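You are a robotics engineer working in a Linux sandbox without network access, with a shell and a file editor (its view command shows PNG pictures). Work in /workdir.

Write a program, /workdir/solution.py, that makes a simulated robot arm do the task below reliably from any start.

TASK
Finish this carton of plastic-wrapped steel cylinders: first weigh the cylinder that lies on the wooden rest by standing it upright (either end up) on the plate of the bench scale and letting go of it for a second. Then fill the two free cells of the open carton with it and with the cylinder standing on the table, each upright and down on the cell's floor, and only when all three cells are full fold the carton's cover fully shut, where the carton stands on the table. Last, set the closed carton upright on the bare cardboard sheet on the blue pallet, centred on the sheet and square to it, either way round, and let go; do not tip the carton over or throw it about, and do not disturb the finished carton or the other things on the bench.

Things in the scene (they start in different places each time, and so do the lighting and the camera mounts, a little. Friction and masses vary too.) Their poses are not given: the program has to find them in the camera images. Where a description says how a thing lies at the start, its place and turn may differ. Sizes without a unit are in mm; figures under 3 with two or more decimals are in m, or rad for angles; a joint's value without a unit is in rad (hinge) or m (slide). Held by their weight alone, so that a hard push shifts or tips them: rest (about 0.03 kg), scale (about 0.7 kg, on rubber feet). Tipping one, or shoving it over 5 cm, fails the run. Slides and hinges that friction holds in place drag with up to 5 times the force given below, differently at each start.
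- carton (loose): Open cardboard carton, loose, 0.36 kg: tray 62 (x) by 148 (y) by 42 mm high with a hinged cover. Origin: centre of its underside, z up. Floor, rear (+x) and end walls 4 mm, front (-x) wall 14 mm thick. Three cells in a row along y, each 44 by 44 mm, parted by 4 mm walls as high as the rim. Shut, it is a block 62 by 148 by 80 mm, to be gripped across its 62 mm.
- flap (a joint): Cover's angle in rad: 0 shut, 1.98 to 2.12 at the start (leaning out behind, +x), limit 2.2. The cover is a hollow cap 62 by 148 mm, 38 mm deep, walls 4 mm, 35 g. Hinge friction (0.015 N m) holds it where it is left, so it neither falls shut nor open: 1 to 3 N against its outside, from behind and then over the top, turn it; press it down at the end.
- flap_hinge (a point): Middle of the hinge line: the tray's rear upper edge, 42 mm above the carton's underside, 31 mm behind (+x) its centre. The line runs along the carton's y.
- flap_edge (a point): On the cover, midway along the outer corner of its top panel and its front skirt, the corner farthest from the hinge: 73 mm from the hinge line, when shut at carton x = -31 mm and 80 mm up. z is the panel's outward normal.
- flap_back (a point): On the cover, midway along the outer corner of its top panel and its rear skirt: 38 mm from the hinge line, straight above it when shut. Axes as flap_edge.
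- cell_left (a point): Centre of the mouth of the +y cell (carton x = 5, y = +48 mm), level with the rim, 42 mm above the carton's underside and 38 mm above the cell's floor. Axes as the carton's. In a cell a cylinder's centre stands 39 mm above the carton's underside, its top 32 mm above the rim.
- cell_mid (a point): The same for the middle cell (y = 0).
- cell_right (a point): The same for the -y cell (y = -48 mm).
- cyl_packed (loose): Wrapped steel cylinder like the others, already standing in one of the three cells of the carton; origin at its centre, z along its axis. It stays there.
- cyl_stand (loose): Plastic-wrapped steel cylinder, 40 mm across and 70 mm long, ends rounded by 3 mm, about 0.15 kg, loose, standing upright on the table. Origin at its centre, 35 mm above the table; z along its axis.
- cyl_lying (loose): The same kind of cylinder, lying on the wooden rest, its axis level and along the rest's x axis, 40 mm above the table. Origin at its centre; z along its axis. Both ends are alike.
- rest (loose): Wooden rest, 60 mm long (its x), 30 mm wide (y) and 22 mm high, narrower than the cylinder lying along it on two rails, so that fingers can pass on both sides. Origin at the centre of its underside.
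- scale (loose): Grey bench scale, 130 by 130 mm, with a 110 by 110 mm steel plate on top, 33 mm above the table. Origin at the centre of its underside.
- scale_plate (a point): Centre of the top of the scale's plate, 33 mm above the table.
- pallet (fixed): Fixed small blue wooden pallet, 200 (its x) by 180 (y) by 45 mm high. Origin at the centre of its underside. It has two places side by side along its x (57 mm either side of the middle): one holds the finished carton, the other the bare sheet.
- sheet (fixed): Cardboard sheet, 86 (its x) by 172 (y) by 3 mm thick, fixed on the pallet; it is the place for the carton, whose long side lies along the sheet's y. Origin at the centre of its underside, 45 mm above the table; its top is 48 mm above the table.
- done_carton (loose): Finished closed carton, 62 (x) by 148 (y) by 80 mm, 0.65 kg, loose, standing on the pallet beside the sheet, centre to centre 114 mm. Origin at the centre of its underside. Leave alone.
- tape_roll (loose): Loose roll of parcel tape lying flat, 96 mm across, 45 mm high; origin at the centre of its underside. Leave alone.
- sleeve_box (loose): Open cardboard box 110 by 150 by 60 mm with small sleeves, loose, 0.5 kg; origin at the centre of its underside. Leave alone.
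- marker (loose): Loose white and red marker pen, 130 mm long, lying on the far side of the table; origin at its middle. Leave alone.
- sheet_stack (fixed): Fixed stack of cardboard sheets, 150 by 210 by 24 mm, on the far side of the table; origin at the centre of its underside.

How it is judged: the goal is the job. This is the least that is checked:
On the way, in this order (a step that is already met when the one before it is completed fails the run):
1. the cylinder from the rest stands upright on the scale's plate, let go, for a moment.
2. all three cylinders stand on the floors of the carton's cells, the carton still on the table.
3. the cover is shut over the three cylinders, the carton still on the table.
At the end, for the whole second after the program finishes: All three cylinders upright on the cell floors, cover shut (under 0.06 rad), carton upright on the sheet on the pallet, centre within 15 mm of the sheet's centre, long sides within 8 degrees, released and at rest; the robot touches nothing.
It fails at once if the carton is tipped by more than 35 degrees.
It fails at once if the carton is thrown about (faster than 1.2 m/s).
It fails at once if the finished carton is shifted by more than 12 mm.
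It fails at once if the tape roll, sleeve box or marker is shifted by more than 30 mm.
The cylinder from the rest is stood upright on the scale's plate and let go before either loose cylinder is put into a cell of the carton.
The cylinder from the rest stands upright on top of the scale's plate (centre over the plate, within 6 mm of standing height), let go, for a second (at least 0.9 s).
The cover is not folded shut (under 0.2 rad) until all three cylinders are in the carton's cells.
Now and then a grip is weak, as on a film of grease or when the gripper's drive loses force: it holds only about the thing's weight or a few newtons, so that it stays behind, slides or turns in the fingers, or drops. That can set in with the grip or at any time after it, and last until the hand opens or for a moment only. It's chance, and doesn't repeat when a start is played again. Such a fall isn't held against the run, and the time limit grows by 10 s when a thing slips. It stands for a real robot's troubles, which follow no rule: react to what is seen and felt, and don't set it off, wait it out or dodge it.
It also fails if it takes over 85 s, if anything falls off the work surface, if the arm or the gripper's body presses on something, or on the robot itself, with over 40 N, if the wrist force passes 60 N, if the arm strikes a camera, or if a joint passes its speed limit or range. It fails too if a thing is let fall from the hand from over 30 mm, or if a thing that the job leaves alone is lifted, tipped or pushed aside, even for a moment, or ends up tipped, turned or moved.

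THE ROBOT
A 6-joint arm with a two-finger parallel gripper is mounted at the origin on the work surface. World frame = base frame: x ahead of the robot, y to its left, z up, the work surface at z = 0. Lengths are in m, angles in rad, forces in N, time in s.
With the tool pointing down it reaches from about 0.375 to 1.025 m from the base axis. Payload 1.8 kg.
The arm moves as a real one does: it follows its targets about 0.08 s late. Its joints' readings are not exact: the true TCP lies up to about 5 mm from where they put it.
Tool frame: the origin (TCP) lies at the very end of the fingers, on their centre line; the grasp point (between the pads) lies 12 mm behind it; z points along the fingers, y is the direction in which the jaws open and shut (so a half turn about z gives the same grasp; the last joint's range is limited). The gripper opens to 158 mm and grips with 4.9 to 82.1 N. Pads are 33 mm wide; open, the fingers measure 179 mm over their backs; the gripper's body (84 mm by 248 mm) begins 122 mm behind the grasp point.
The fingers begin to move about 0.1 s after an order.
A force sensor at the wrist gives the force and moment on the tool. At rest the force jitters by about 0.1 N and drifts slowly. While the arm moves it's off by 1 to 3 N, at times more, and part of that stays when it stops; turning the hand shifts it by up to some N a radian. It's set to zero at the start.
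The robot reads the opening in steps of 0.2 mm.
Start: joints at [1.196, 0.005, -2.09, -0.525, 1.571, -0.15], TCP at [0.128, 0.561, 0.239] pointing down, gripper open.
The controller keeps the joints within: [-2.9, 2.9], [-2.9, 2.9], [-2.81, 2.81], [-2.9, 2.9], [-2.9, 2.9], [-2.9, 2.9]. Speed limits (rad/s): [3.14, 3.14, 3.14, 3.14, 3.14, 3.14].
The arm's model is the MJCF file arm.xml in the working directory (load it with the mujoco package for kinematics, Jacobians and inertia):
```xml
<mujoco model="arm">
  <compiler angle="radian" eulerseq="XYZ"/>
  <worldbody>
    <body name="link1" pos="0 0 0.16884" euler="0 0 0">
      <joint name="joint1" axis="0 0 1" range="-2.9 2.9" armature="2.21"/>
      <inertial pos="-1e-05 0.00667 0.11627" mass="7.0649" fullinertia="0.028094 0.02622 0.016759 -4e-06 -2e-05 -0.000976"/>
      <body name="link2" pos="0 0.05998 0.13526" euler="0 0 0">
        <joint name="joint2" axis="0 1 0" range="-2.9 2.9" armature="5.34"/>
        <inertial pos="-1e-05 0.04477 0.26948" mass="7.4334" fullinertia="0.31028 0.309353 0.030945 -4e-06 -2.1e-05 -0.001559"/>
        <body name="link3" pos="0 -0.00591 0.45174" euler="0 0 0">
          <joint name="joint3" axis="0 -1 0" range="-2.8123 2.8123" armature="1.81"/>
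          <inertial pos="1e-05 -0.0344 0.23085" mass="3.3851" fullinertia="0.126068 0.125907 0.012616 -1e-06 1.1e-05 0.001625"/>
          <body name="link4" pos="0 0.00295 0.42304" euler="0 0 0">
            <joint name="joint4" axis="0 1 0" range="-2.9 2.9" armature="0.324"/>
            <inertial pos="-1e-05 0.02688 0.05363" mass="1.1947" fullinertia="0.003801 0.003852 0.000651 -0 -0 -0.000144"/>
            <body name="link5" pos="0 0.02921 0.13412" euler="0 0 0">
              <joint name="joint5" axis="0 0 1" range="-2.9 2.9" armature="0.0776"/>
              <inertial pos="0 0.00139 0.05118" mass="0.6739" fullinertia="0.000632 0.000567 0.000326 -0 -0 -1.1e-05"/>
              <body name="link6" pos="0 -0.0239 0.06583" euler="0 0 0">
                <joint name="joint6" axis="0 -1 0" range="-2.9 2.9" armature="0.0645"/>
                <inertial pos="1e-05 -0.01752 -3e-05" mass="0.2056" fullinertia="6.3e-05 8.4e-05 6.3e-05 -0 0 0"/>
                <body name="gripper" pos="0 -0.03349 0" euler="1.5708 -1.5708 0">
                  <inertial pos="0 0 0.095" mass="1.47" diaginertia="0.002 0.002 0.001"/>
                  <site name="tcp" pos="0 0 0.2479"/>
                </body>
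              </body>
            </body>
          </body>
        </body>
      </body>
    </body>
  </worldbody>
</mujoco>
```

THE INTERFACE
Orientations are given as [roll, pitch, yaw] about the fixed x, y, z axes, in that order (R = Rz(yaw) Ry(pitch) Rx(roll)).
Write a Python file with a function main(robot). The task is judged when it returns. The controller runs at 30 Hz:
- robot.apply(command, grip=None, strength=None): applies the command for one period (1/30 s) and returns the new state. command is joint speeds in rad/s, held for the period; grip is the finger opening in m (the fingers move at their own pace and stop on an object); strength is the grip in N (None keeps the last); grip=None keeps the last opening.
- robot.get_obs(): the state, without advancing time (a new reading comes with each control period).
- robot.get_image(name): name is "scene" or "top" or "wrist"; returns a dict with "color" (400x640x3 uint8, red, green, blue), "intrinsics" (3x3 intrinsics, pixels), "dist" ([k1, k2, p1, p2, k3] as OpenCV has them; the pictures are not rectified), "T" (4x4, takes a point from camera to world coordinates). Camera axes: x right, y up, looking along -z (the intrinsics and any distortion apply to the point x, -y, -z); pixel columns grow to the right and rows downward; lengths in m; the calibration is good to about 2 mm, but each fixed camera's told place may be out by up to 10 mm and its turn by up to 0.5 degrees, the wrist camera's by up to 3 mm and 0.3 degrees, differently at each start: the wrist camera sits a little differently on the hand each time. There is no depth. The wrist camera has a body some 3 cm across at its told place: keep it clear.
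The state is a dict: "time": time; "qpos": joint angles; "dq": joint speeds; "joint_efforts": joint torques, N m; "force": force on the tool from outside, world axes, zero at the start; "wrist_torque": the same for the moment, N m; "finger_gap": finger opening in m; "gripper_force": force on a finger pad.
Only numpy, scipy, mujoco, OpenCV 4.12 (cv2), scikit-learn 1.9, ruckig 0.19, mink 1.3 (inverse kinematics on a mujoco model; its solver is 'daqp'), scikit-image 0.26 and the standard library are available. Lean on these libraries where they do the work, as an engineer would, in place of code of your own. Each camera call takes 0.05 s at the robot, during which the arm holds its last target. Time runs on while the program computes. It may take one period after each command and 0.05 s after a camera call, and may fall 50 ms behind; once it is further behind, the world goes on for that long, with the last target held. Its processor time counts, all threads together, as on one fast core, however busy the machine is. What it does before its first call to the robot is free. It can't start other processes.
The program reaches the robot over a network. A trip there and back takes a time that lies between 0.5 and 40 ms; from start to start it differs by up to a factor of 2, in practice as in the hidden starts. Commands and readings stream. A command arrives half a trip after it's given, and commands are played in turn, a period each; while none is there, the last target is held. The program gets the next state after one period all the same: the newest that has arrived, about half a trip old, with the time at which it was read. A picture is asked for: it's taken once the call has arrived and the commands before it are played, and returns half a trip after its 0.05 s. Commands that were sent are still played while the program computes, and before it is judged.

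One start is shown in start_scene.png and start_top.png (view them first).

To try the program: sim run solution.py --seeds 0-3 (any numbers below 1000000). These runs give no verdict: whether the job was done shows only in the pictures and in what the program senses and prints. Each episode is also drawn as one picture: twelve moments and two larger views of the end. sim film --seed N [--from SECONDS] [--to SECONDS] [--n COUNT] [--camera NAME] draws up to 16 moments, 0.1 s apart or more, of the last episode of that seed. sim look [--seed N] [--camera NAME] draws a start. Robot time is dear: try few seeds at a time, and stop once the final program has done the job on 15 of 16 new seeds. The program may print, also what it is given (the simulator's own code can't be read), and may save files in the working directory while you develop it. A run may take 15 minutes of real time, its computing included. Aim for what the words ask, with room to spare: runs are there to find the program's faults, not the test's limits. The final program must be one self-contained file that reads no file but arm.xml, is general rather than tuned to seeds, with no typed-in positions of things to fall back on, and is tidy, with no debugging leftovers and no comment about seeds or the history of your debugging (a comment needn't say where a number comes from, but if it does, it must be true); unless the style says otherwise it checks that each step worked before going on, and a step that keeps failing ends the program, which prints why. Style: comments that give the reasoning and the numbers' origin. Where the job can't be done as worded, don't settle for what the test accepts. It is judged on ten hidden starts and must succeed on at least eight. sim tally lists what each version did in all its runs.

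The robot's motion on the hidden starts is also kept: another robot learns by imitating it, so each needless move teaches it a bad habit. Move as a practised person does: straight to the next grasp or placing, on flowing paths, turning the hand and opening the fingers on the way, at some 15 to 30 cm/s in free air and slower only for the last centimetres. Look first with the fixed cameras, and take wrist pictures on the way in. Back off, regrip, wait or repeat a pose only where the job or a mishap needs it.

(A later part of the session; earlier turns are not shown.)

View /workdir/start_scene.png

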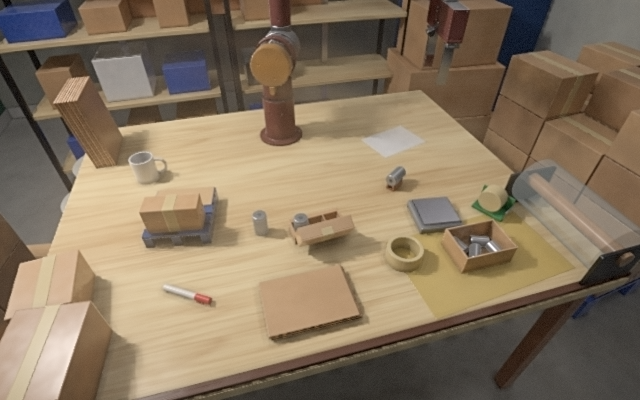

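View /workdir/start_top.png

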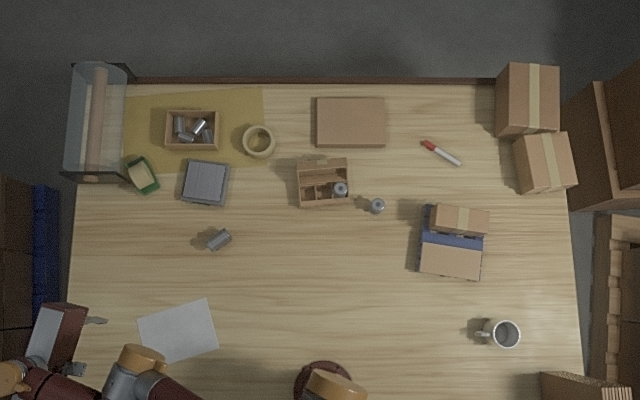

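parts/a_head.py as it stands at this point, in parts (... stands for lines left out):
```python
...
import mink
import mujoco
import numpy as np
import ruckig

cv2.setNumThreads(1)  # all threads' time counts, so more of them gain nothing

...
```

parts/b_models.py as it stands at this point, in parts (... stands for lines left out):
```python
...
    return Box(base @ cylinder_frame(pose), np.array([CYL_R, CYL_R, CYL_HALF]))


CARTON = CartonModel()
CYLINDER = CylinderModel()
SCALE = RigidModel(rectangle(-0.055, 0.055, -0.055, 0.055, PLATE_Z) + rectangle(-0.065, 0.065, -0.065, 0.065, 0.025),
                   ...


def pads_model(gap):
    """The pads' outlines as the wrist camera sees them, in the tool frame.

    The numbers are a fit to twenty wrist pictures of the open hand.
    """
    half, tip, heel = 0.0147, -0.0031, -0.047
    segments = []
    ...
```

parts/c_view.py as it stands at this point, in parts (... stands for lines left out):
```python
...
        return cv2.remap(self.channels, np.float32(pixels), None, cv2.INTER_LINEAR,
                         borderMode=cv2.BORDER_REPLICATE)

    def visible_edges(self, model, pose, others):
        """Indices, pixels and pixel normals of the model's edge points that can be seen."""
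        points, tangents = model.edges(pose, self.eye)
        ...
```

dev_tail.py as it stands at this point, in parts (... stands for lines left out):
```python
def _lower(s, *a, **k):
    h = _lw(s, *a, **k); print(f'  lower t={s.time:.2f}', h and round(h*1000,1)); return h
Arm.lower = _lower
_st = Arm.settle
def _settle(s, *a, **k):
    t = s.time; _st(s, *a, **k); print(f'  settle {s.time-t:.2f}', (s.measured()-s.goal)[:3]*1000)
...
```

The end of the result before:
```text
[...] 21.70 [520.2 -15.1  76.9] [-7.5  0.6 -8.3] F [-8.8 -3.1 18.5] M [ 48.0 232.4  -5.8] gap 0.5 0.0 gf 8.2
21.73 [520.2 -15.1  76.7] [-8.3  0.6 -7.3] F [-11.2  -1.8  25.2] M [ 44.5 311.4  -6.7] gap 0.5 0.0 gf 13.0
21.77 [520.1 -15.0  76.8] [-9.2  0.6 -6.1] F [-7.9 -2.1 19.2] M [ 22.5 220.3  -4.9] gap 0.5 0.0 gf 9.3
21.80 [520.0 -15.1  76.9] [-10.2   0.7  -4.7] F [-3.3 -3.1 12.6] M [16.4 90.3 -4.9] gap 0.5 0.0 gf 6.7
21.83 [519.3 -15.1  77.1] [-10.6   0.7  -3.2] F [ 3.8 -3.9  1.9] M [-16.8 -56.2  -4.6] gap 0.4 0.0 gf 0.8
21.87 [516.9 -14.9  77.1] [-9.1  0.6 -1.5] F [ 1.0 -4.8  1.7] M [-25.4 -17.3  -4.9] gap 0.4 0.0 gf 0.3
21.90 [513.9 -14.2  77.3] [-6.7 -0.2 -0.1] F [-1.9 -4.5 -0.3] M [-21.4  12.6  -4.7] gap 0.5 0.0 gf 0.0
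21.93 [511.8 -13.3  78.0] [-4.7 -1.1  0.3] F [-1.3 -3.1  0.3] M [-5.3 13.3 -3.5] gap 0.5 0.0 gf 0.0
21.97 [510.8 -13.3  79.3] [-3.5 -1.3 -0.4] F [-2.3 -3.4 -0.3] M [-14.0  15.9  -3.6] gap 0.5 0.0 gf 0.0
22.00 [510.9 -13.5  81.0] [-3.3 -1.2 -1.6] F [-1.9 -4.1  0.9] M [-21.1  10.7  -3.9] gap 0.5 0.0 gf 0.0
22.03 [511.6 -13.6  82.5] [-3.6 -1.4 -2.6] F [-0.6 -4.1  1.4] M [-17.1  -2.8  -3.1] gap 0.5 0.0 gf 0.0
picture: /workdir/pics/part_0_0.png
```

```bash
cd /workdir; python - <<'E'
from sub import *
sub('parts/a_head.py',("import ruckig\n","from scipy import ndimage\n"))
p='parts/e_arm.py'
sub(p,("FAST, NEAR, FEEL = 0.28, 0.13, 0.02  # speeds in free air, near things, and feeling for contact",
"FAST, NEAR = 0.29, 0.14  # speeds in free air and near things\nFEEL = 0.014  # contact force builds by some 20 N/mm (measured), and a touch is felt 0.1 s late"))
cut(p,"def path_lengths","class Arm:",'''def resampled(path, step):
    """Evenly spaced poses along the path, and how far along it each lies."""
    lengths = np.append(0, np.cumsum(np.linalg.norm(np.diff(path, axis=0) * PATH_METRIC, axis=1)))
    along = np.linspace(0, lengths[-1], int(lengths[-1] / step) + 4)
    return np.transpose([np.interp(along, lengths, column) for column in path.T]), along


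def stroke(path, speed):
    """The steps, one a period, of a smooth move along the path.

    speed is a number, or a function of the distance done and the distance left.
    """
    poses, along = resampled(path, 0.001)
    step, accel = along[1], 1.0
    if step < 1e-5:
        return deque([path[-1] - path[0]])
    limit = speed(along, along[-1] - along) if callable(speed) else np.full(len(along), speed)
    bend = np.linalg.norm(np.diff(poses * PATH_METRIC, 2, axis=0), axis=1) / step ** 2
    squares = np.minimum(limit[1:-1] ** 2, 1.5 * accel / (ndimage.uniform_filter1d(bend, 7) + 1e-6))
    squares, ramp = np.concatenate([[0], squares, [0]]), 2 * accel * along
    squares = np.minimum.accumulate(squares - ramp) + ramp  # no speeding up too hard ...
    squares = np.minimum.accumulate((squares + ramp)[::-1])[::-1] - ramp  # ... nor braking
    speeds = np.sqrt(np.maximum(squares, 1e-8))
    times = np.append(0, np.cumsum(2 * step / (speeds[1:] + speeds[:-1])))
    done = np.interp(np.arange(0, times[-1] + DT, DT), times, along)
    # Averaging the pace over 0.23 s limits the jerk, which would set the arm swaying.
    done = np.append(0, np.cumsum(np.convolve(np.diff(done), np.ones(7) / 7)))
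    return deque(np.diff([np.interp(done, along, column) for column in poses.T]).T)


''')
sub(p,("sum((stroke.advance() for stroke in self.strokes), np.zeros(5))","sum((steps.popleft() for steps in self.strokes), np.zeros(5))"),
("[stroke for stroke in self.strokes if stroke.time_left > 0]","[steps for steps in self.strokes if steps]"),
("self.strokes.append(Stroke(path, speed))","self.strokes.append(stroke(path, speed))"),
("any(stroke.time_left > lead for stroke in self.strokes)","any(len(steps) * DT > lead for steps in self.strokes)"),
("        self.strokes = []\n        self.opening","        self.strokes = []  # these add up, so one may begin before the last has ended\n        self.opening"),
("""            self.strokes, self.goal = [], self.pose.copy()
            self.start([shifted(self.measured(), away)], NEAR)
""","""            self.stop_at_contact()
            self.start([shifted(self.goal, away)], NEAR)
"""))
cut(p,"    def settle(","    def brake(","")
cut(p,"    def stop_at_contact","    def grip(",'''    def stop_at_contact(self):
        """Give up the strokes and take back at once what the target has run ahead of the arm."""
        ahead = self.pose - self.measured()
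        self.strokes = []
        for share in (0.5, 0.25):
            self.tick(-share * ahead * (1, 1, 1, 0, 0))
        self.goal, self.pace = self.pose.copy(), np.zeros(5)

    def lower(self, waypoints, force=3.5, speed=NEAR, slow_at=None):
        """Follow the waypoints down onto something, the last 6 mm by feel and up to 8 mm beyond.

        slow_at is a height above the end that must be passed with care.  Returns the
        height above the last waypoint at which something was met, or None.
        """
        end, free = waypoints[-1], self.lift_force

        def pace(done, left):
            height = left - 0.008
            careful = abs(height - slow_at) < 0.007 if slow_at else False
            return np.where(height < 0.006, FEEL, np.where(careful, 0.035, speed))

        def touched():
            # While the arm changes speed the reading is off by up to 3 N, so a touch must be firmer then.
            feeling = np.linalg.norm(self.pace[:3]) < 1.5 * FEEL * DT and self.pose[2] < end[2] + 0.01
            return self.lift_force - free > (force if feeling else force + 6)

        met = self.move([*waypoints, shifted(end, -0.008 * UP)], pace, 0.02, until=touched)
        height = self.measured()[2] - end[2]
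        self.stop_at_contact()
        return height if met else None

''')
sub(p,('''    def measured(self):''','''    def link_boxes(self):
        """Rough boxes about the arm's links and the hand, to leave them out of a picture."""
        tips = self.tool()[:3, 3]
        joints = [*self.reading.data.xpos[1:], tips]
        return [Box(frame(p=a + s * (b - a)), np.full(3, 0.07))
                for a, b in zip(joints, joints[1:]) for s in (0, 0.25, 0.5, 0.75)]

    def measured(self):'''))

p='parts/d_survey.py'
s=open(p).read().rstrip()+'''

    def newly_grey(self, before, shift, vacated):
        """Centres of grey blobs where the map `before` had none, or only one at a `vacated` place."""
        was_grey = np.uint8(before.warmth < 0.6)
        for xy in vacated:
            i, j = (xy - shift - (self.XS[0], self.YS[0])) / self.CELL
            cv2.circle(was_grey, (int(j), int(i)), int(0.05 / self.CELL), 0, -1)
        was_grey = ndimage.shift(cv2.dilate(was_grey, np.ones((7, 7))), shift / self.CELL, order=0)
        fresh = np.uint8((self.warmth < 0.5) & self.reach & (was_grey == 0))
        blobs = [b for b in self.blobs(cv2.morphologyEx(fresh, cv2.MORPH_OPEN, np.ones((4, 4)))) if b.length < 0.14]
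        return [b.centre for b in sorted(blobs, key=lambda b: -len(b.cells))]

    def bare_spot(self, near):
        """The nearest place in easy reach with bare table for 7 cm all round."""
        bare = self.reach & (np.abs(self.warmth - 1) < 0.35) & (np.abs(self.redness) < 0.045)
        room = cv2.distanceTransform(cv2.medianBlur(np.uint8(bare), 5), cv2.DIST_L2, 5) * self.CELL
        spots = np.argwhere(room > 0.07) * self.CELL + (self.XS[0], self.YS[0])
        spots = spots[np.abs(np.linalg.norm(spots, axis=1) - 0.55) < 0.12]
        if not len(spots):
            raise Failure("there is no bare table to lay the cylinder on")
        return spots[np.linalg.norm(spots - near, axis=1).argmin()]


'''
open(p,'w').write(s)

p='parts/f_job.py'
sub(p,("        self.look_alikes = lying[1:] + standing[1:]\n","        self.first_places = [p.copy() for p in self.loose]\n"),
("""            path = rounded([start, *corners, target], 0.08)
            lengths = path_lengths(path)
            poses = np.transpose([np.interp(np.linspace(0, lengths[-1], 26), lengths, c) for c in path.T])
""","""            poses, _ = resampled(rounded([start, *corners, target], 0.08), 0.016)
"""),
("    def travel(self, target, opening=None):","    def travel(self, target, opening=None, speed=FAST):"),
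("arm.start([*corners, target], FAST, 0.08)","arm.start([*corners, target], speed, 0.08)"),
("        arm.run(lead=0.05)\n\n    def carton_yaw","        arm.run(lead=0.08)\n\n    def carton_yaw"),
("""        arm.start([shifted(place, 0.012 * UP)], NEAR)
        arm.run(lead=0.25)
        arm.lower(place, beyond=0.008)
""","""        arm.lower([shifted(place, 0.015 * UP), place])
"""),
("""        plate = view.refine(SCALE, view.search(SCALE, [self.scale], 0.015, [cylinder_box(cylinder)])[0],
                            (0.005, 0.005, 0.003, 0.03), [cylinder_box(cylinder)])
""",""),
("        arm.lower(place, beyond=0.008)\n        self.loose","        arm.lower([place])\n        self.loose"),
("""        cylinder = self.loose[0]
        cylinder[:] = (*move_points(arm.tool(), self.held[:3])[:2], centre[2], 0, 0)
""","""        cylinder = self.loose[0]
        cylinder[:] = (*move_points(arm.tool(), self.held[:3]), 0, 0)
        cylinder[2] = np.clip(cylinder[2], centre[2] - 0.003, centre[2] + 0.003)
"""),
("""        if self.held is None and self.loose:
            boxes = boxes[:-len(self.loose)] + boxes[len(boxes) - len(self.loose) + 1:]  # not the one to be gripped
        room, lowest = self.clearance(candidates, points[points[:, 2] < 0.001] if self.held is None
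                                      else points[:-12], boxes)
        room = np.minimum(room, self.clearance([approach(p) for p in candidates], points, boxes)[0])
""","""        room, lowest = self.clearance(candidates, points, boxes)
        room = np.minimum(room, self.clearance([approach(p) for p in candidates], points, boxes)[0])
"""),
("points, boxes = self.hand_points(gap), self.obstacles()\n        room","points, boxes = self.hand_points(gap), self.obstacles()\n        room"),
("""        return boxes + [cylinder_box(p) for p in self.loose[self.held is not None:]]
""","""        return boxes + [cylinder_box(p) for p in self.loose[1:]]
"""),
("    def obstacles(self):\n","    def obstacles(self):\n        \"\"\"Everything of known shape, but for the thing that is being fetched or carried.\"\"\"\n"),
("""        points, boxes = self.hand_points(arm.opening if arm.opening > arm.gap else arm.gap), self.obstacles()
""","""        points, boxes = [self.hand_points(max(arm.opening, arm.gap))], self.obstacles()
        if self.held is not None:
            points.append(box_points(cylinder_box(self.held), 0.04))
        elif self.carried is not None:
            points.append(box_points(shut_carton_box(self.carried), 0.045))
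        else:
            boxes += [cylinder_box(p) for p in self.loose[:1]]
        points = np.vstack(points)
"""),
('"""Points on the hand and on what it holds, in the tool frame."""','"""Points on the hand, in the tool frame."""'),
("""        if self.held is not None:
            points.append(box_points(cylinder_box(self.held), 0.04))
        if self.carried is not None:
            points.append(box_points(box((-0.031, -0.074, 0), (0.031, 0.074, SHUT_Z), self.carried), 0.045))
""",""),
("""                self.recover_hand()
""","""                self.arm.brake()
"""),
("""        arm = self.arm
        gap = arm.grip(CYL_GRIP)
        if abs(gap - 2 * CYL_R) > 0.004:
            arm.release(max(CYL_OPENING, gap + 0.01))
            raise Mishap(f"the fingers closed to {1000 * gap:.0f} mm, not on the cylinder")
""","""        arm = self.arm
        self.close_on("cylinder", 2 * CYL_R, CYL_GRIP)
"""),
("""
        def watch():
            if arm.gap < gap - 0.008:
                self.held = None
                raise Mishap("the cylinder slipped out of the fingers")
        arm.watch = watch
""",""),
("    # ---- cylinders\n",'''    def close_on(self, name, width, strength):
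        """Grip the thing, and from then on watch that it stays between the fingers."""
        arm = self.arm
        gap = arm.grip(strength)
        if abs(gap - width) > 0.004:
            arm.release(max(width, gap) + 0.02)
            raise Mishap(f"the fingers closed to {1000 * gap:.0f} mm, not on the {name}")

        def watch():
            if arm.gap < gap - 0.008:
                self.held = self.carried = arm.watch = None
                arm.opening = width + 0.026
                raise Mishap(f"the {name} slipped out of the fingers")
        arm.watch = watch

    def overview(self, xy, yaw):
        """Go to where the wrist camera sees the place from above, clear of the fingers."""
        xy = xy - 0.04 * rot_z(yaw)[:2, 0]
        xy *= np.clip(np.linalg.norm(xy), 0.4, 0.9) / np.linalg.norm(xy)
        self.travel(np.array([*xy, 0.19, yaw, 0]), 0.12)

    # ---- cylinders
'''))
cut(p,"    def recover_hand","    def grasp_for","")
cut(p,"        depth = RIM_Z - FLOOR_Z","        view, tool = self.look()\n        self.see_held(view, tool)\n        if move",'''        depth = RIM_Z - FLOOR_Z
        # Slowly past the rim, where the rounded foot can still nudge the carton into line.
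        height = arm.lower([shifted(place, (depth + 0.025) * UP), place], slow_at=depth)
        if height is not None and height > 0.012:
            arm.move([shifted(arm.goal, 0.03 * UP)], NEAR, lead=0.15)
            raise Mishap("the cylinder met the rim")
''')
cut(p,"    def find_cylinder","    # ---- the carton",'''    def find_cylinder(self):
        """Look for the cylinder after a mishap.  True if it has dropped into a cell and needs no more."""
        arm, cylinder = self.arm, self.loose[0]
        self.unseen = [p for p in self.unseen if p is not cylinder]
        arm.wait(0.2)
        fit = self.fit_cylinder(self.look()[0], cylinder, 0.012)
        if fit.support > 0.75:  # it stayed behind
            cylinder[:] = fit.pose
            return False
        for place in self.places_to_search():
            self.overview(place, self.carton_yaw())
            previous = None
            for _ in range(8):  # it may still be rolling
                view, _ = self.look()
                found = self.spot_cylinder(view, previous)
                if found is None:
                    break
                cylinder[:] = found
                if previous is not None and np.linalg.norm((found - previous)[:2]) < 0.002:
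                    cell = min(self.free_cells(), key=lambda i: np.linalg.norm((self.seat(i) - found)[:3]))
                    in_cell = is_upright(found) and np.linalg.norm((self.seat(cell) - found)[:3]) < 0.015
                    if in_cell:
                        self.full.append(cell)
                    return in_cell
                previous = found
                arm.wait(0.2)
        raise Failure("the cylinder is nowhere to be seen")

    def places_to_search(self):
        """Under the hand; where the fixed cameras see something new; on the scale and the carton."""
        fell = self.arm.goal[:2].copy()
        yield fell
        for _ in range(2):
            for name in ("top", "scene"):
                shot = self.robot.get_image(name)
                T = frame(p=np.append(self.top_shift, 0) * (name == "top")) @ shot["T"]
                yield from self.new_grey_places(View(shot, T, self.arm.link_boxes()))[:2]
            yield from sorted([self.scale[:2], self.carton[:2]], key=lambda xy: np.linalg.norm(xy - fell))

    def new_grey_places(self, view):
        known = [self.seat(i) for i in self.full] + self.loose[1:]
        view.screens += [cylinder_box(p) for p in known]
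        return BenchMap(view).newly_grey(self.bench, self.top_shift, [p[:2] + self.top_shift for p in self.first_places])

    def spot_cylinder(self, view, previous):
        """The pose of a stray cylinder in a wrist picture, or None."""
        places = self.new_grey_places(view)[:2]
        if previous is not None:
            places.append(previous[:2])
        if np.linalg.norm(self.scale[:2] - view.eye[:2]) < 0.2:
            places.append(self.scale[:2])  # grey on grey shows by its edges only
        fits = []
        for xy in places:
            for poses in self.ways_to_lie(xy):
                pose, _ = view.search(CYLINDER, poses, 0.06 if xy is places[-1] else 0.035)
                askew = 0.15 * (not is_upright(pose))
                fits.append(view.refine(CYLINDER, pose, (0.008, 0.008, 0.01 * askew / 0.15, askew, askew), radii=(4, 3, 2, 1.5)))
        fits = [f for f in fits if f.support > 0.7 and f.count > 40 and view.looks_grey(f.pose)]
        if not fits:
            return None
        pose = max(fits, key=lambda f: f.support + 0.001 * f.count).pose
        if abs(pose[2] - CYL_R) < 0.009 and abs(np.cos(pose[4])) < 0.2:  # it lies on the table
            pose = self.fit_cylinder(view, np.array([*view.on_plane(view.project(pose[:3]), CYL_R)[0], pose[3], np.pi / 2]), 0.004).pose
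        return pose

    def ways_to_lie(self, xy):
        """Sets of poses that a cylinder can have come to rest in at this place."""
        bearings = np.arange(0, np.pi, 0.2)
        floors = [0.0]
        if np.linalg.norm(xy - self.scale[:2]) < 0.07:
            floors = [PLATE_Z]
        elif np.linalg.norm(xy - self.pallet[:2]) < 0.12:
            floors.append(SHEET_Z)
        elif np.linalg.norm(xy - self.carton[:2]) < 0.1:
            floors.append(RIM_Z)
            yield [(*xy, RIM_Z + CYL_R, bearing, tilt) for bearing in bearings[::2] for tilt in (-1, -0.5, 0.5, 1)]
        elif np.linalg.norm(xy - self.first_places[0][:2]) < 0.04:
            floors.append(REST_AXIS_Z - CYL_R)
        for z in floors:
            yield [(*xy, z + CYL_HALF, 0, 0)]
            yield [(*xy, z + CYL_R, bearing, np.pi / 2) for bearing in bearings]

''')
cut(p,"        arm.run(lead=0.15)\n        arm.move([self.pushing","def main",'''        arm.run(lead=0.25)
        height = arm.lower([self.pushing(a) for a in np.linspace(angle, 0, 25)], force=5.0, speed=0.12)
        arm.start([self.at_carton(0, SHUT_Z + 0.02)], NEAR)
        arm.run(until=lambda: arm.pose[2] > self.at_carton(0, SHUT_Z + 0.003)[2])
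        arm.opening = CARTON_OPENING
        arm.run(lead=0.08)
        self.carton[4] = 0.0
        if height is None or height > 0.005:
            raise Mishap("the cover did not come down on the tray")

    def finish_carton(self):
        """Shut the carton and set it on the sheet; after a mishap, go on from how it is found."""
        lost = False
        for _ in range(TRIES):
            try:
                if self.carried is None:
                    if lost:
                        self.find_carton()
                    if self.carton[4] > 0.1:
                        self.shut_cover()
                    self.pick_carton()
                self.place_carton()
                return
            except Mishap as mishap:
                print(f"{self.arm.time:.1f} s: {mishap}")
                self.arm.brake()
                lost = True
        raise Failure(f"no success in {TRIES} tries at shutting the carton and setting it on the sheet")

    def pick_carton(self):
        arm = self.arm
        arm.wait(1.0, lambda: arm.gap > CARTON_OPENING - 0.015)
        fit = self.fit_carton(self.look()[0], 0.015)
        if fit.support < 0.5:
            raise Mishap("the shut carton is not where it was")
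        self.carton[:] = fit.pose
        grasp = self.at_carton(0, CARTON_TIP_Z)
        arm.move([self.at_carton(0, SHUT_Z + 0.005), grasp], NEAR, 0.015, lead=0.1)
        self.close_on("carton", 0.062, CARTON_GRIP)
        self.carried = np.linalg.inv(arm.tool()) @ carton_frame(self.carton)

    def on_sheet(self):
        """The hand pose that sets the carried carton on the sheet, the nearer way round."""
        yaw = nearest_turn(self.pallet[3], self.carton[3], np.pi)
        sheet = frame(rot_z(yaw), move_points(level_frame(self.pallet), (PALLET_PITCH, 0, SHEET_Z)))
        return hand_pose(sheet @ np.linalg.inv(self.carried), self.arm.goal[3])

    def carried_pose(self, tool):
        T = tool @ self.carried
        return np.array([*T[:3, 3], np.arctan2(T[1, 0], T[0, 0]), 0, np.arctan2(T[2, 1], T[2, 2])])

    def carry_carton(self):
        """Lift it gently, feeling whether its weight comes along, and bring it over the sheet."""
        arm, watch_gap = self.arm, self.arm.watch
        start, weights = arm.goal.copy(), deque(maxlen=5)

        def watch():
            self.carton[:2] = self.carried_pose(arm.tool())[:2]
            watch_gap()
            if 0.005 < arm.measured()[2] - start[2] < 0.035:
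                weights.append(self.unloaded - arm.lift_force)
                if len(weights) == weights.maxlen and max(weights) < 4.5:  # it weighs about 8 N
                    arm.watch = watch_gap
                    arm.brake()
                    arm.lower([start], force=12.0)
                    self.carried = None
                    arm.release(CARTON_OPENING)
                    raise Mishap("the carton stayed behind")
        arm.watch = watch
        try:
            self.travel(shifted(self.on_sheet(), 0.03 * UP), speed=lambda done, left: np.where(done < 0.02, 0.07, 0.25))
        finally:
            arm.watch = arm.watch and watch_gap

    def see_carried(self, view, tool):
        """Measure how the carton sits in the fingers: it may have slid or turned."""
        guess = self.carried_pose(tool)
        sigma = (0.004, 0.004, 0.004, 0.01, 0, 0.02)
        fit = view.refine(CARTON, view.search(CARTON, [guess], 0.005)[0], sigma)
        if fit.support < 0.75:
            for drop in (0.01, 0.025, 0.04):
                poses = [guess + (0, 0, -drop, 0, 0, tilt) for tilt in (-0.3, -0.15, 0, 0.15, 0.3)]
                other = view.refine(CARTON, view.search(CARTON, poses, 0.03)[0], (0.005, 0.005, 0.01, 0.01, 0, 0.1))
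                if other.support > fit.support + 0.05:
                    fit = other
        if fit.support > GOOD_FIT:
            self.carried = np.linalg.inv(tool) @ carton_frame(fit.pose)

    def place_carton(self):
        arm = self.arm
        self.carry_carton()
        view, tool = self.look()
        self.see_carried(view, tool)
        self.see_pallet(view, [shut_carton_box(tool @ self.carried)])
        place = self.on_sheet()
        arm.lower([shifted(place, 0.015 * UP), place], force=6.0)
        self.carton[:] = self.carried_pose(arm.tool()) * (1, 1, 1, 1, 0, 0)
        self.carried = None
        arm.release(CARTON_OPENING)
        arm.move([shifted(arm.goal, 0.11 * UP)], 0.2, lead=0.08)
        view, _ = self.look()
        self.see_pallet(view, CARTON.boxes(self.carton))
        fit = self.fit_carton(view, 0.015)
        off = (np.linalg.inv(level_frame(self.pallet)) @ carton_frame(fit.pose))[:3, 3] - (PALLET_PITCH, 0, SHEET_Z)
        turn = nearest_turn(fit.pose[3] - self.pallet[3], 0, np.pi)
        if fit.support < 0.5 or np.linalg.norm(off[:2]) > 0.01 or abs(turn) > 0.08 or fit.pose[4] > 0.1:
            raise Mishap("the carton is not shut and square on the sheet")
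        arm.run()
        print(f"done: the carton is {1000 * np.linalg.norm(off[:2]):.1f} mm and {np.degrees(abs(turn)):.1f} degrees off the sheet's middle")

    def find_carton(self):
        """Look where the carton is after a mishap, and how far its cover is open; then go over it."""
        arm = self.arm
        arm.release(CARTON_OPENING)
        yaw = self.carton_yaw()
        self.travel(np.array([*self.carton[:2], max(arm.goal[2], self.carton[2] + 0.15), yaw, 0]))
        view, _ = self.look()
        near_pallet = np.linalg.norm(self.carton[:2] - self.pallet[:2]) < 0.22
        rests = [(0, 0)] + [(SHEET_Z, 0), (0.024, 0.35), (0.024, -0.35)] * int(near_pallet)
        finished = PALLET.boxes(self.pallet)[1:]
        fits = []
        for cover in (0, 0.4, 0.9, 1.4, 2.0):
            for z, tilt in rests:
                poses = [(*self.carton[:2], z, self.carton[3] + turn, cover, tilt) for turn in np.linspace(-0.4, 0.4, 9)]
                pose, _ = view.search(CARTON, poses, 0.06, finished)
                sigma = (0.005, 0.005, 0.003 + 0.02 * abs(tilt), 0.05, 0.1, 0.4 * abs(tilt))
                fits.append(view.refine(CARTON, pose, sigma, finished, radii=(4, 3, 2, 1.5)))
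            fit = max(fits, key=lambda f: f.support * min(f.count / 50, 1))
            if fit.support > 0.75:
                break
        if fit.support < 0.5:
            raise Mishap("the carton is not to be seen from here")
        self.carton[:] = fit.pose
        self.carton[4] = max(self.carton[4], 0)
        self.travel(self.at_carton(0, SHUT_Z + 0.02 + 0.04 * (self.carton[4] > 0.1)))


''')
sub(p,("        arm.move([self.at_carton(0, SHUT_Z + 0.005), grasp], NEAR, 0.015, lead=0.1)\n","        self.unloaded = arm.lift_force\n        arm.move([self.at_carton(0, SHUT_Z + 0.005), grasp], NEAR, 0.015, lead=0.1)\n"),
("in the tool frame\n\n    def run","in the tool frame\n        self.unloaded = 0.0  # the force reading just before the carton was gripped\n\n    def run"))
sub('parts/b_models.py',("CARTON = CartonModel()","def shut_carton_box(T):\n    return box((-0.031, -0.074, 0), (0.031, 0.074, SHUT_Z), T)\n\n\nCARTON = CartonModel()"))
sub('parts/c_view.py',("    def visible_edges(",'''    def looks_grey(self, cylinder):
        """Is the picture the colour of steel where this cylinder would be?  Table and cardboard are over 0.5."""
        points = move_points(cylinder_frame(cylinder), np.linspace(-0.025, 0.03, 12)[:, None] * UP)
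        return np.median(self.sample(self.project(points)[None])[..., 1]) < 0.45

    def visible_edges('''))
s=open('dev_tail.py').read()
s=s[:s.index("_st = Arm.settle")]
open('dev_tail.py','w').write(s)
E
sh build.sh; sim run dev.py --seeds 0-1; python show.py
```

View /workdir/m.png

```text
seed 0: ran (39.53 s, 0.73 s of it while the program computed)
  peaks (forces smoothed over 0.04 s; joint_speed as a share of its limit): {'wrist_N': 17.54, 'joint_speed': 0.41}
  printed:
      fit2 Cylind [ 0.5242  0.193   0.04   -1.5001  1.5708] sup 0.98 n 64 d [-0.129   1.049   0.0374]
      fit3 Cylind [-0.0027  0.0004 -0.0087  0.      0.7783] sup 0.86 n 64 d [-0.7967  0.4638  3.1174]
      lower t=7.53 -0.2
      fit4 Cylind [0.3758 0.1902 0.0675 0.     0.    ] sup 0.87 n 84 d [ 0.0472  0.3608 -0.2132]
      fit5 Cylind [ 0.0017  0.      0.0129  0.     -0.001 ] sup 0.83 n 84 d [0.2353 0.0276 0.4044]
      fit5 Carton [ 0.5224 -0.0171 -0.0026 -0.2208  2.1009  0.    ] sup 0.84 n 195 d [ 0.4134  0.183  -2.5542]
      lower t=12.57 1.1
      fit6 Cylind [0.0019 0.     0.0128 0.     0.0015] sup 0.76 n 84 d [ 0.1915  0.0212 -0.018 ]
      fit7 Cylind [ 0.5117 -0.1407  0.0324  0.      0.    ] sup 0.98 n 84 d [ 0.2713 -0.021  -0.0263]
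      fit7 PALLET [ 0.574  -0.3746 -0.002   3.3449] sup 0.64 n 75 d [ 1.8496 -1.2689 -2.0497]
      fit8 Cylind [-0.0007  0.0001  0.0108  0.     -0.0133] sup 0.85 n 84 d [-0.102   0.1267 -0.6133]
      fit8 Carton [ 0.5227 -0.0161 -0.0029 -0.2278  2.0989  0.    ] sup 0.83 n 168 d [ 0.0364  0.0708 -0.3011]
      lower t=17.96 0.8
      fit9 Cylind [-0.0008  0.      0.0101  0.     -0.027 ] sup 0.80 n 84 d [-0.1255  0.0402 -0.672 ]
      lower t=20.95 6.5
    21.4 s: the cover did not come down on the tray
      fit10 Carton [ 0.5237 -0.0166 -0.003  -0.2206  0.0359  0.    ] sup 0.93 n 134 d [-2.0509  0.1346 -2.9684]
      fit11 Carton [ 0.5232 -0.0162 -0.0027 -0.2246  0.0492  0.    ] sup 0.92 n 141 d [-0.5222  0.3976  0.223 ]
      fit12 Carton [ 0.5183 -0.3832  0.0776  0.2025  0.      0.0076] sup 0.78 n 80 d [-0.2764  0.2831  2.142 ]
      fit12 PALLET [ 0.5738 -0.3754 -0.0037  3.3399] sup 0.67 n 100 d [ 1.2229  1.0677 -1.6818]
      lower t=27.04 2.8
      fit13 PALLET [ 0.576  -0.3748 -0.0062  3.3375] sup 0.73 n 125 d [ 0.0805  0.2581 -2.4612]
      fit13 Carton [ 0.5211 -0.398   0.0486  0.194   0.007   0.    ] sup 0.75 n 53 d [ 0.7952 -0.7041  1.9064]
    28.1 s: the carton is not shut and square on the sheet
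      fit14 Carton [ 0.5295 -0.3952 -0.0001  0.1975 -0.0007  0.    ] sup 0.49 n 53 d [ 0.841   1.0056 -0.1423]
      fit14 Carton [ 0.5216 -0.3988  0.0482  0.1975  0.0094  0.    ] sup 0.62 n 53 d [0.3536 2.9911 0.2297]
      fit14 Carton [ 0.52   -0.3703  0.0363  0.2817 -0.0847  0.4691] sup 0.34 n 96 d [ 2.5586  5.4668 12.3099]
      fit14 Carton [ 0.5272 -0.4037  0.0322  0.15   -0.0541 -0.3198] sup 0.45 n 99 d [-1.9611  3.6137  8.2393]
      fit14 Carton [ 0.5112 -0.3988  0.0037  0.1995  0.5129  0.    ] sup 0.56 n 108 d [-0.0314  0.8647  3.742 ]
      fit14 Carton [ 0.5024 -0.3994  0.0471  0.194   0.4061  0.    ] sup 0.42 n 106 d [-0.6796  0.7577 -0.9428]
      fit14 Carton [ 0.5166 -0.4194  0.0219  0.1914  0.4228  0.3035] sup 0.55 n 147 d [-0.0906 -0.9966 -2.0764]
      fit14 Carton [ 0.576  -0.4142  0.0204  0.2247  0.4266 -0.3496] sup 0.16 n 164 d [-0.8573  0.7753 -3.6209]
      fit14 Carton [ 0.5687 -0.3917 -0.003   0.2244  0.9524  0.    ] sup 0.20 n 161 d [-1.8146 -0.2417 -2.9823]
      fit14 Carton [ 0.5263 -0.3974  0.0478  0.2029  0.88    0.    ] sup 0.29 n 141 d [ 0.1437  3.3914 -0.2429]
      fit14 Carton [ 0.4912 -0.3762  0.0379  0.2644  0.8615  0.3557] sup 0.33 n 123 d [ 1.7296  1.9231 13.8988]
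      fit14 Carton [ 0.5693 -0.4148  0.0171  0.1563  0.8671 -0.3692] sup 0.24 n 195 d [ 0.6659  0.6097 -6.8666]
      fit14 Carton [ 0.5367 -0.3987 -0.0003  0.1966  1.406   0.    ] sup 0.45 n 288 d [-1.8767  0.3163 -0.3353]
      fit14 Carton [ 0.5286 -0.3989  0.0471  0.1979  1.4056  0.    ] sup 0.51 n 263 d [-1.5563  1.1254 -0.8771]
      fit14 Carton [ 0.5714 -0.3568  0.0142  0.1805  1.4036  0.35  ] sup 0.20 n 200 d [ 3.3155  2.1242 -9.793 ]
      fit14 Carton [ 0.5379 -0.4189  0.013   0.1327  1.395  -0.371 ] sup 0.50 n 305 d [  0.0849   0.4895 -11.018 ]
      fit14 Carton [ 0.537  -0.3987 -0.0027  0.199   1.9768  0.    ] sup 0.30 n 277 d [ 0.412   2.1529 -2.6851]
      fit14 Carton [ 0.5287 -0.3988  0.0461  0.1977  1.9344  0.    ] sup 0.29 n 261 d [ 0.5331  1.7778 -1.9279]
      fit14 Carton [ 0.5278 -0.3782  0.0253  0.2562  1.9487  0.323 ] sup 0.25 n 284 d [0.3411 1.5322 1.3082]
      fit14 Carton [ 0.5379 -0.422   0.0224  0.1607  1.9852 -0.3879] sup 0.26 n 281 d [ 1.0837 -2.0305 -1.5624]
      fit15 Carton [ 0.5218 -0.4013  0.0474  0.1984  0.004   0.    ] sup 0.78 n 78 d [ 0.6603  0.373  -0.8544]
      lower t=32.51 2.0
    32.7 s: the carton stayed behind
      fit16 Carton [ 0.5319 -0.3981 -0.0002  0.1988 -0.0114  0.    ] sup 0.49 n 53 d [-0.6586  2.4088 -0.244 ]
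      fit16 Carton [ 0.5237 -0.3982  0.0478  0.199   0.0002  0.    ] sup 0.60 n 53 d [ 0.2964  2.1744 -0.1713]
      fit16 Carton [ 0.5622 -0.3665  0.0254  0.1838 -0.0505  0.3714] sup 0.11 n 131 d [ 0.5179 -0.3502  1.3567]
      fit16 Carton [ 0.5292 -0.4025  0.0361  0.1531 -0.0815 -0.3169] sup 0.47 n 99 d [-0.9577  4.7876 12.1129]
      fit16 Carton [ 0.5777 -0.3889 -0.0005  0.2097  0.4042  0.    ] sup 0.18 n 123 d [-0.9179  2.4703 -0.4759]
      fit16 Carton [ 0.5071 -0.4011  0.0541  0.201   0.4369  0.    ] sup 0.45 n 106 d [ 0.3809 -0.5137  6.1433]
      fit16 Carton [ 0.5055 -0.3768  0.0394  0.2915  0.3703  0.4303] sup 0.33 n 147 d [ 0.3312  0.7868 15.376 ]
      fit16 Carton [ 0.5727 -0.4191  0.0281  0.1985  0.4358 -0.3548] sup 0.26 n 163 d [-3.9982 -2.814   4.1282]
      fit16 Carton [ 0.5731 -0.3905 -0.0026  0.2373  0.9137  0.    ] sup 0.22 n 159 d [-0.5638  1.8328 -2.6066]
      fit16 Carton [ 0.5272 -0.3967  0.0476  0.1985  0.8938  0.    ] sup 0.28 n 140 d [-0.1574  2.8914 -0.356 ]
      fit16 Carton [ 0.4901 -0.3723  0.0386  0.2804  0.94    0.3711] sup 0.37 n 130 d [ 0.4708  0.3662 14.5922]
      fit16 Carton [ 0.573  -0.4142  0.0145  0.2084  0.8967 -0.375 ] sup 0.26 n 195 d [ 1.6056 -0.3817 -9.4781]
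      fit16 Carton [ 0.5427 -0.4014 -0.0026  0.198   1.3476  0.    ] sup 0.34 n 215 d [ 4.1872  0.381  -2.5561]
      fit16 Carton [ 0.5336 -0.3978  0.0495  0.2     1.3467  0.    ] sup 0.41 n 189 d [1.1348 1.8696 1.4588]
      fit16 Carton [ 0.5738 -0.3571  0.022   0.2267  1.328   0.3341] sup 0.23 n 180 d [ 2.8423  0.4088 -1.9581]
      fit16 Carton [ 0.5389 -0.4206  0.0184  0.1382  1.3999 -0.3731] sup 0.45 n 304 d [-1.0127 -1.4558 -5.6372]
      fit16 Carton [ 0.5388 -0.4019 -0.0026  0.1992  1.9704  0.    ] sup 0.27 n 281 d [ 0.2263  0.0076 -2.6362]
      fit16 Carton [ 0.53   -0.3983  0.0474  0.2003  1.9941  0.    ] sup 0.28 n 261 d [-0.5044  2.0058 -0.5793]
      fit16 Carton [ 0.5269 -0.3758  0.0349  0.2698  1.8984  0.4203] sup 0.30 n 277 d [-2.9901 -0.8665 10.9339]
      fit16 Carton [ 0.5389 -0.4194  0.0183  0.1461  1.9951 -0.3819] sup 0.33 n 282 d [ 1.3872 -0.5411 -5.74  ]
      fit17 Carton [ 0.5241 -0.4008  0.0466  0.2046 -0.0041  0.    ] sup 0.78 n 78 d [ 0.8465  0.3362 -1.1932]
      fit18 Carton [ 0.5246 -0.3935  0.071   0.2036  0.     -0.0187] sup 0.34 n 82 d [ 0.3612 -0.6322 -4.4551]
      fit18 Carton [ 0.5258 -0.3995  0.0705  0.2021  0.     -0.0413] sup 0.85 n 39 d [ 0.5385 -0.3972  5.0705]
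      fit18 Carton [ 0.5315 -0.3991  0.0519  0.2002  0.     -0.0408] sup 0.77 n 73 d [-0.9704 -0.6282  1.4968]
      fit18 Carton [ 0.537  -0.4011  0.0356  0.2036  0.     -0.0219] sup 0.16 n 85 d [ 0.1493 -2.6589  0.155 ]
      fit18 PALLET [ 0.576  -0.3746 -0.0065  3.3361] sup 0.65 n 96 d [ 0.0345  0.108  -0.3545]
      lower t=37.04 5.7
      fit19 PALLET [ 0.5764 -0.3748 -0.0069  3.338 ] sup 0.68 n 128 d [ 0.3481 -0.1779 -0.3965]
      fit19 Carton [ 0.5235 -0.3945  0.0474  0.1936  0.002   0.    ] sup 0.57 n 53 d [0.8173 1.1775 0.1542]
    done: the carton is 9.1 mm and 0.2 degrees off the sheet's middle
    LOG data/run_1799217538.71.pkl
seed 1: ran (29.14 s, 0.08 s of it while the program computed)
  peaks (forces smoothed over 0.04 s; joint_speed as a share of its limit): {'wrist_N': 15.4, 'joint_speed': 0.38}
  printed:
      fit2 Cylind [ 0.4285  0.2409  0.0397 -1.1869  1.5708] sup 0.80 n 84 d [-0.435   0.8751 -0.2629]
      fit3 Cylind [-0.0004  0.0005 -0.0108  0.      0.7795] sup 0.80 n 64 d [-0.2915  0.4952  1.6891]
      lower t=7.18 3.6
      fit4 Cylind [0.5952 0.3754 0.0701 0.     0.    ] sup 0.77 n 84 d [ 0.315   0.5892 -0.5362]
      fit5 Cylind [ 0.003   0.0003  0.0142  0.     -0.0131] sup 0.86 n 84 d [-0.2849  0.2696  0.9084]
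      fit5 Carton [ 0.5271  0.0262 -0.0024  0.1822  2.0371  0.    ] sup 0.84 n 207 d [ 0.3083  0.7713 -2.4325]
      lower t=12.34 4.7
      fit6 Cylind [0.0033 0.0002 0.015  0.     0.0089] sup 0.85 n 84 d [0.369  0.2298 0.8339]
      fit7 Cylind [ 0.4232 -0.094   0.0324  0.      0.    ] sup 0.96 n 84 d [ 0.3747  0.119  -0.1659]
      fit7 PALLET [ 0.4363 -0.3143 -0.0044 -0.0841] sup 0.69 n 75 d [-0.508  -0.8716 -4.4051]
      fit8 Cylind [-0.0004  0.      0.0098  0.     -0.0166] sup 0.85 n 84 d [-0.2797  0.0138 -0.3651]
      fit8 Carton [ 0.5265  0.0278 -0.0028  0.1783  2.0418  0.    ] sup 0.85 n 172 d [-0.2636 -0.4114 -0.3384]
      lower t=17.96 0.2
      fit9 Cylind [-0.0001 -0.0002  0.0089  0.     -0.0217] sup 0.88 n 84 d [ 0.308  -0.1685 -0.9014]
      lower t=20.92 6.3
    21.3 s: the cover did not come down on the tray
      fit10 Carton [ 0.5284  0.0281 -0.002   0.1846  0.0227  0.    ] sup 0.94 n 134 d [-1.2408 -0.2359 -1.9934]
      fit11 Carton [ 0.5278  0.0281 -0.0023  0.1872  0.0382  0.    ] sup 0.97 n 135 d [-0.5652 -0.0096 -0.2684]
      fit12 Carton [ 0.4931 -0.3195  0.0739 -0.0838  0.      0.0067] sup 0.93 n 80 d [-0.1454  0.2924  0.9442]
      fit12 PALLET [ 0.4348 -0.3148 -0.0069 -0.0812] sup 0.79 n 118 d [-1.4547  0.2667 -2.4989]
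      lower t=26.64 5.2
      fit13 PALLET [ 0.4344 -0.3144 -0.0079 -0.0788] sup 0.80 n 131 d [-0.4542  0.3399 -0.9912]
      fit13 Carton [ 0.4919 -0.3228  0.0449 -0.0883  0.0011  0.    ] sup 0.96 n 57 d [-0.074  -0.1131 -1.4396]
    done: the carton is 3.9 mm and 0.5 degrees off the sheet's middle
    LOG data/run_1799217492.65.pkl
seed 0 drawn, picture: /workdir/pics/film_25_0.png
seed 1 drawn, picture: /workdir/pics/film_25_1.png
2 run
```

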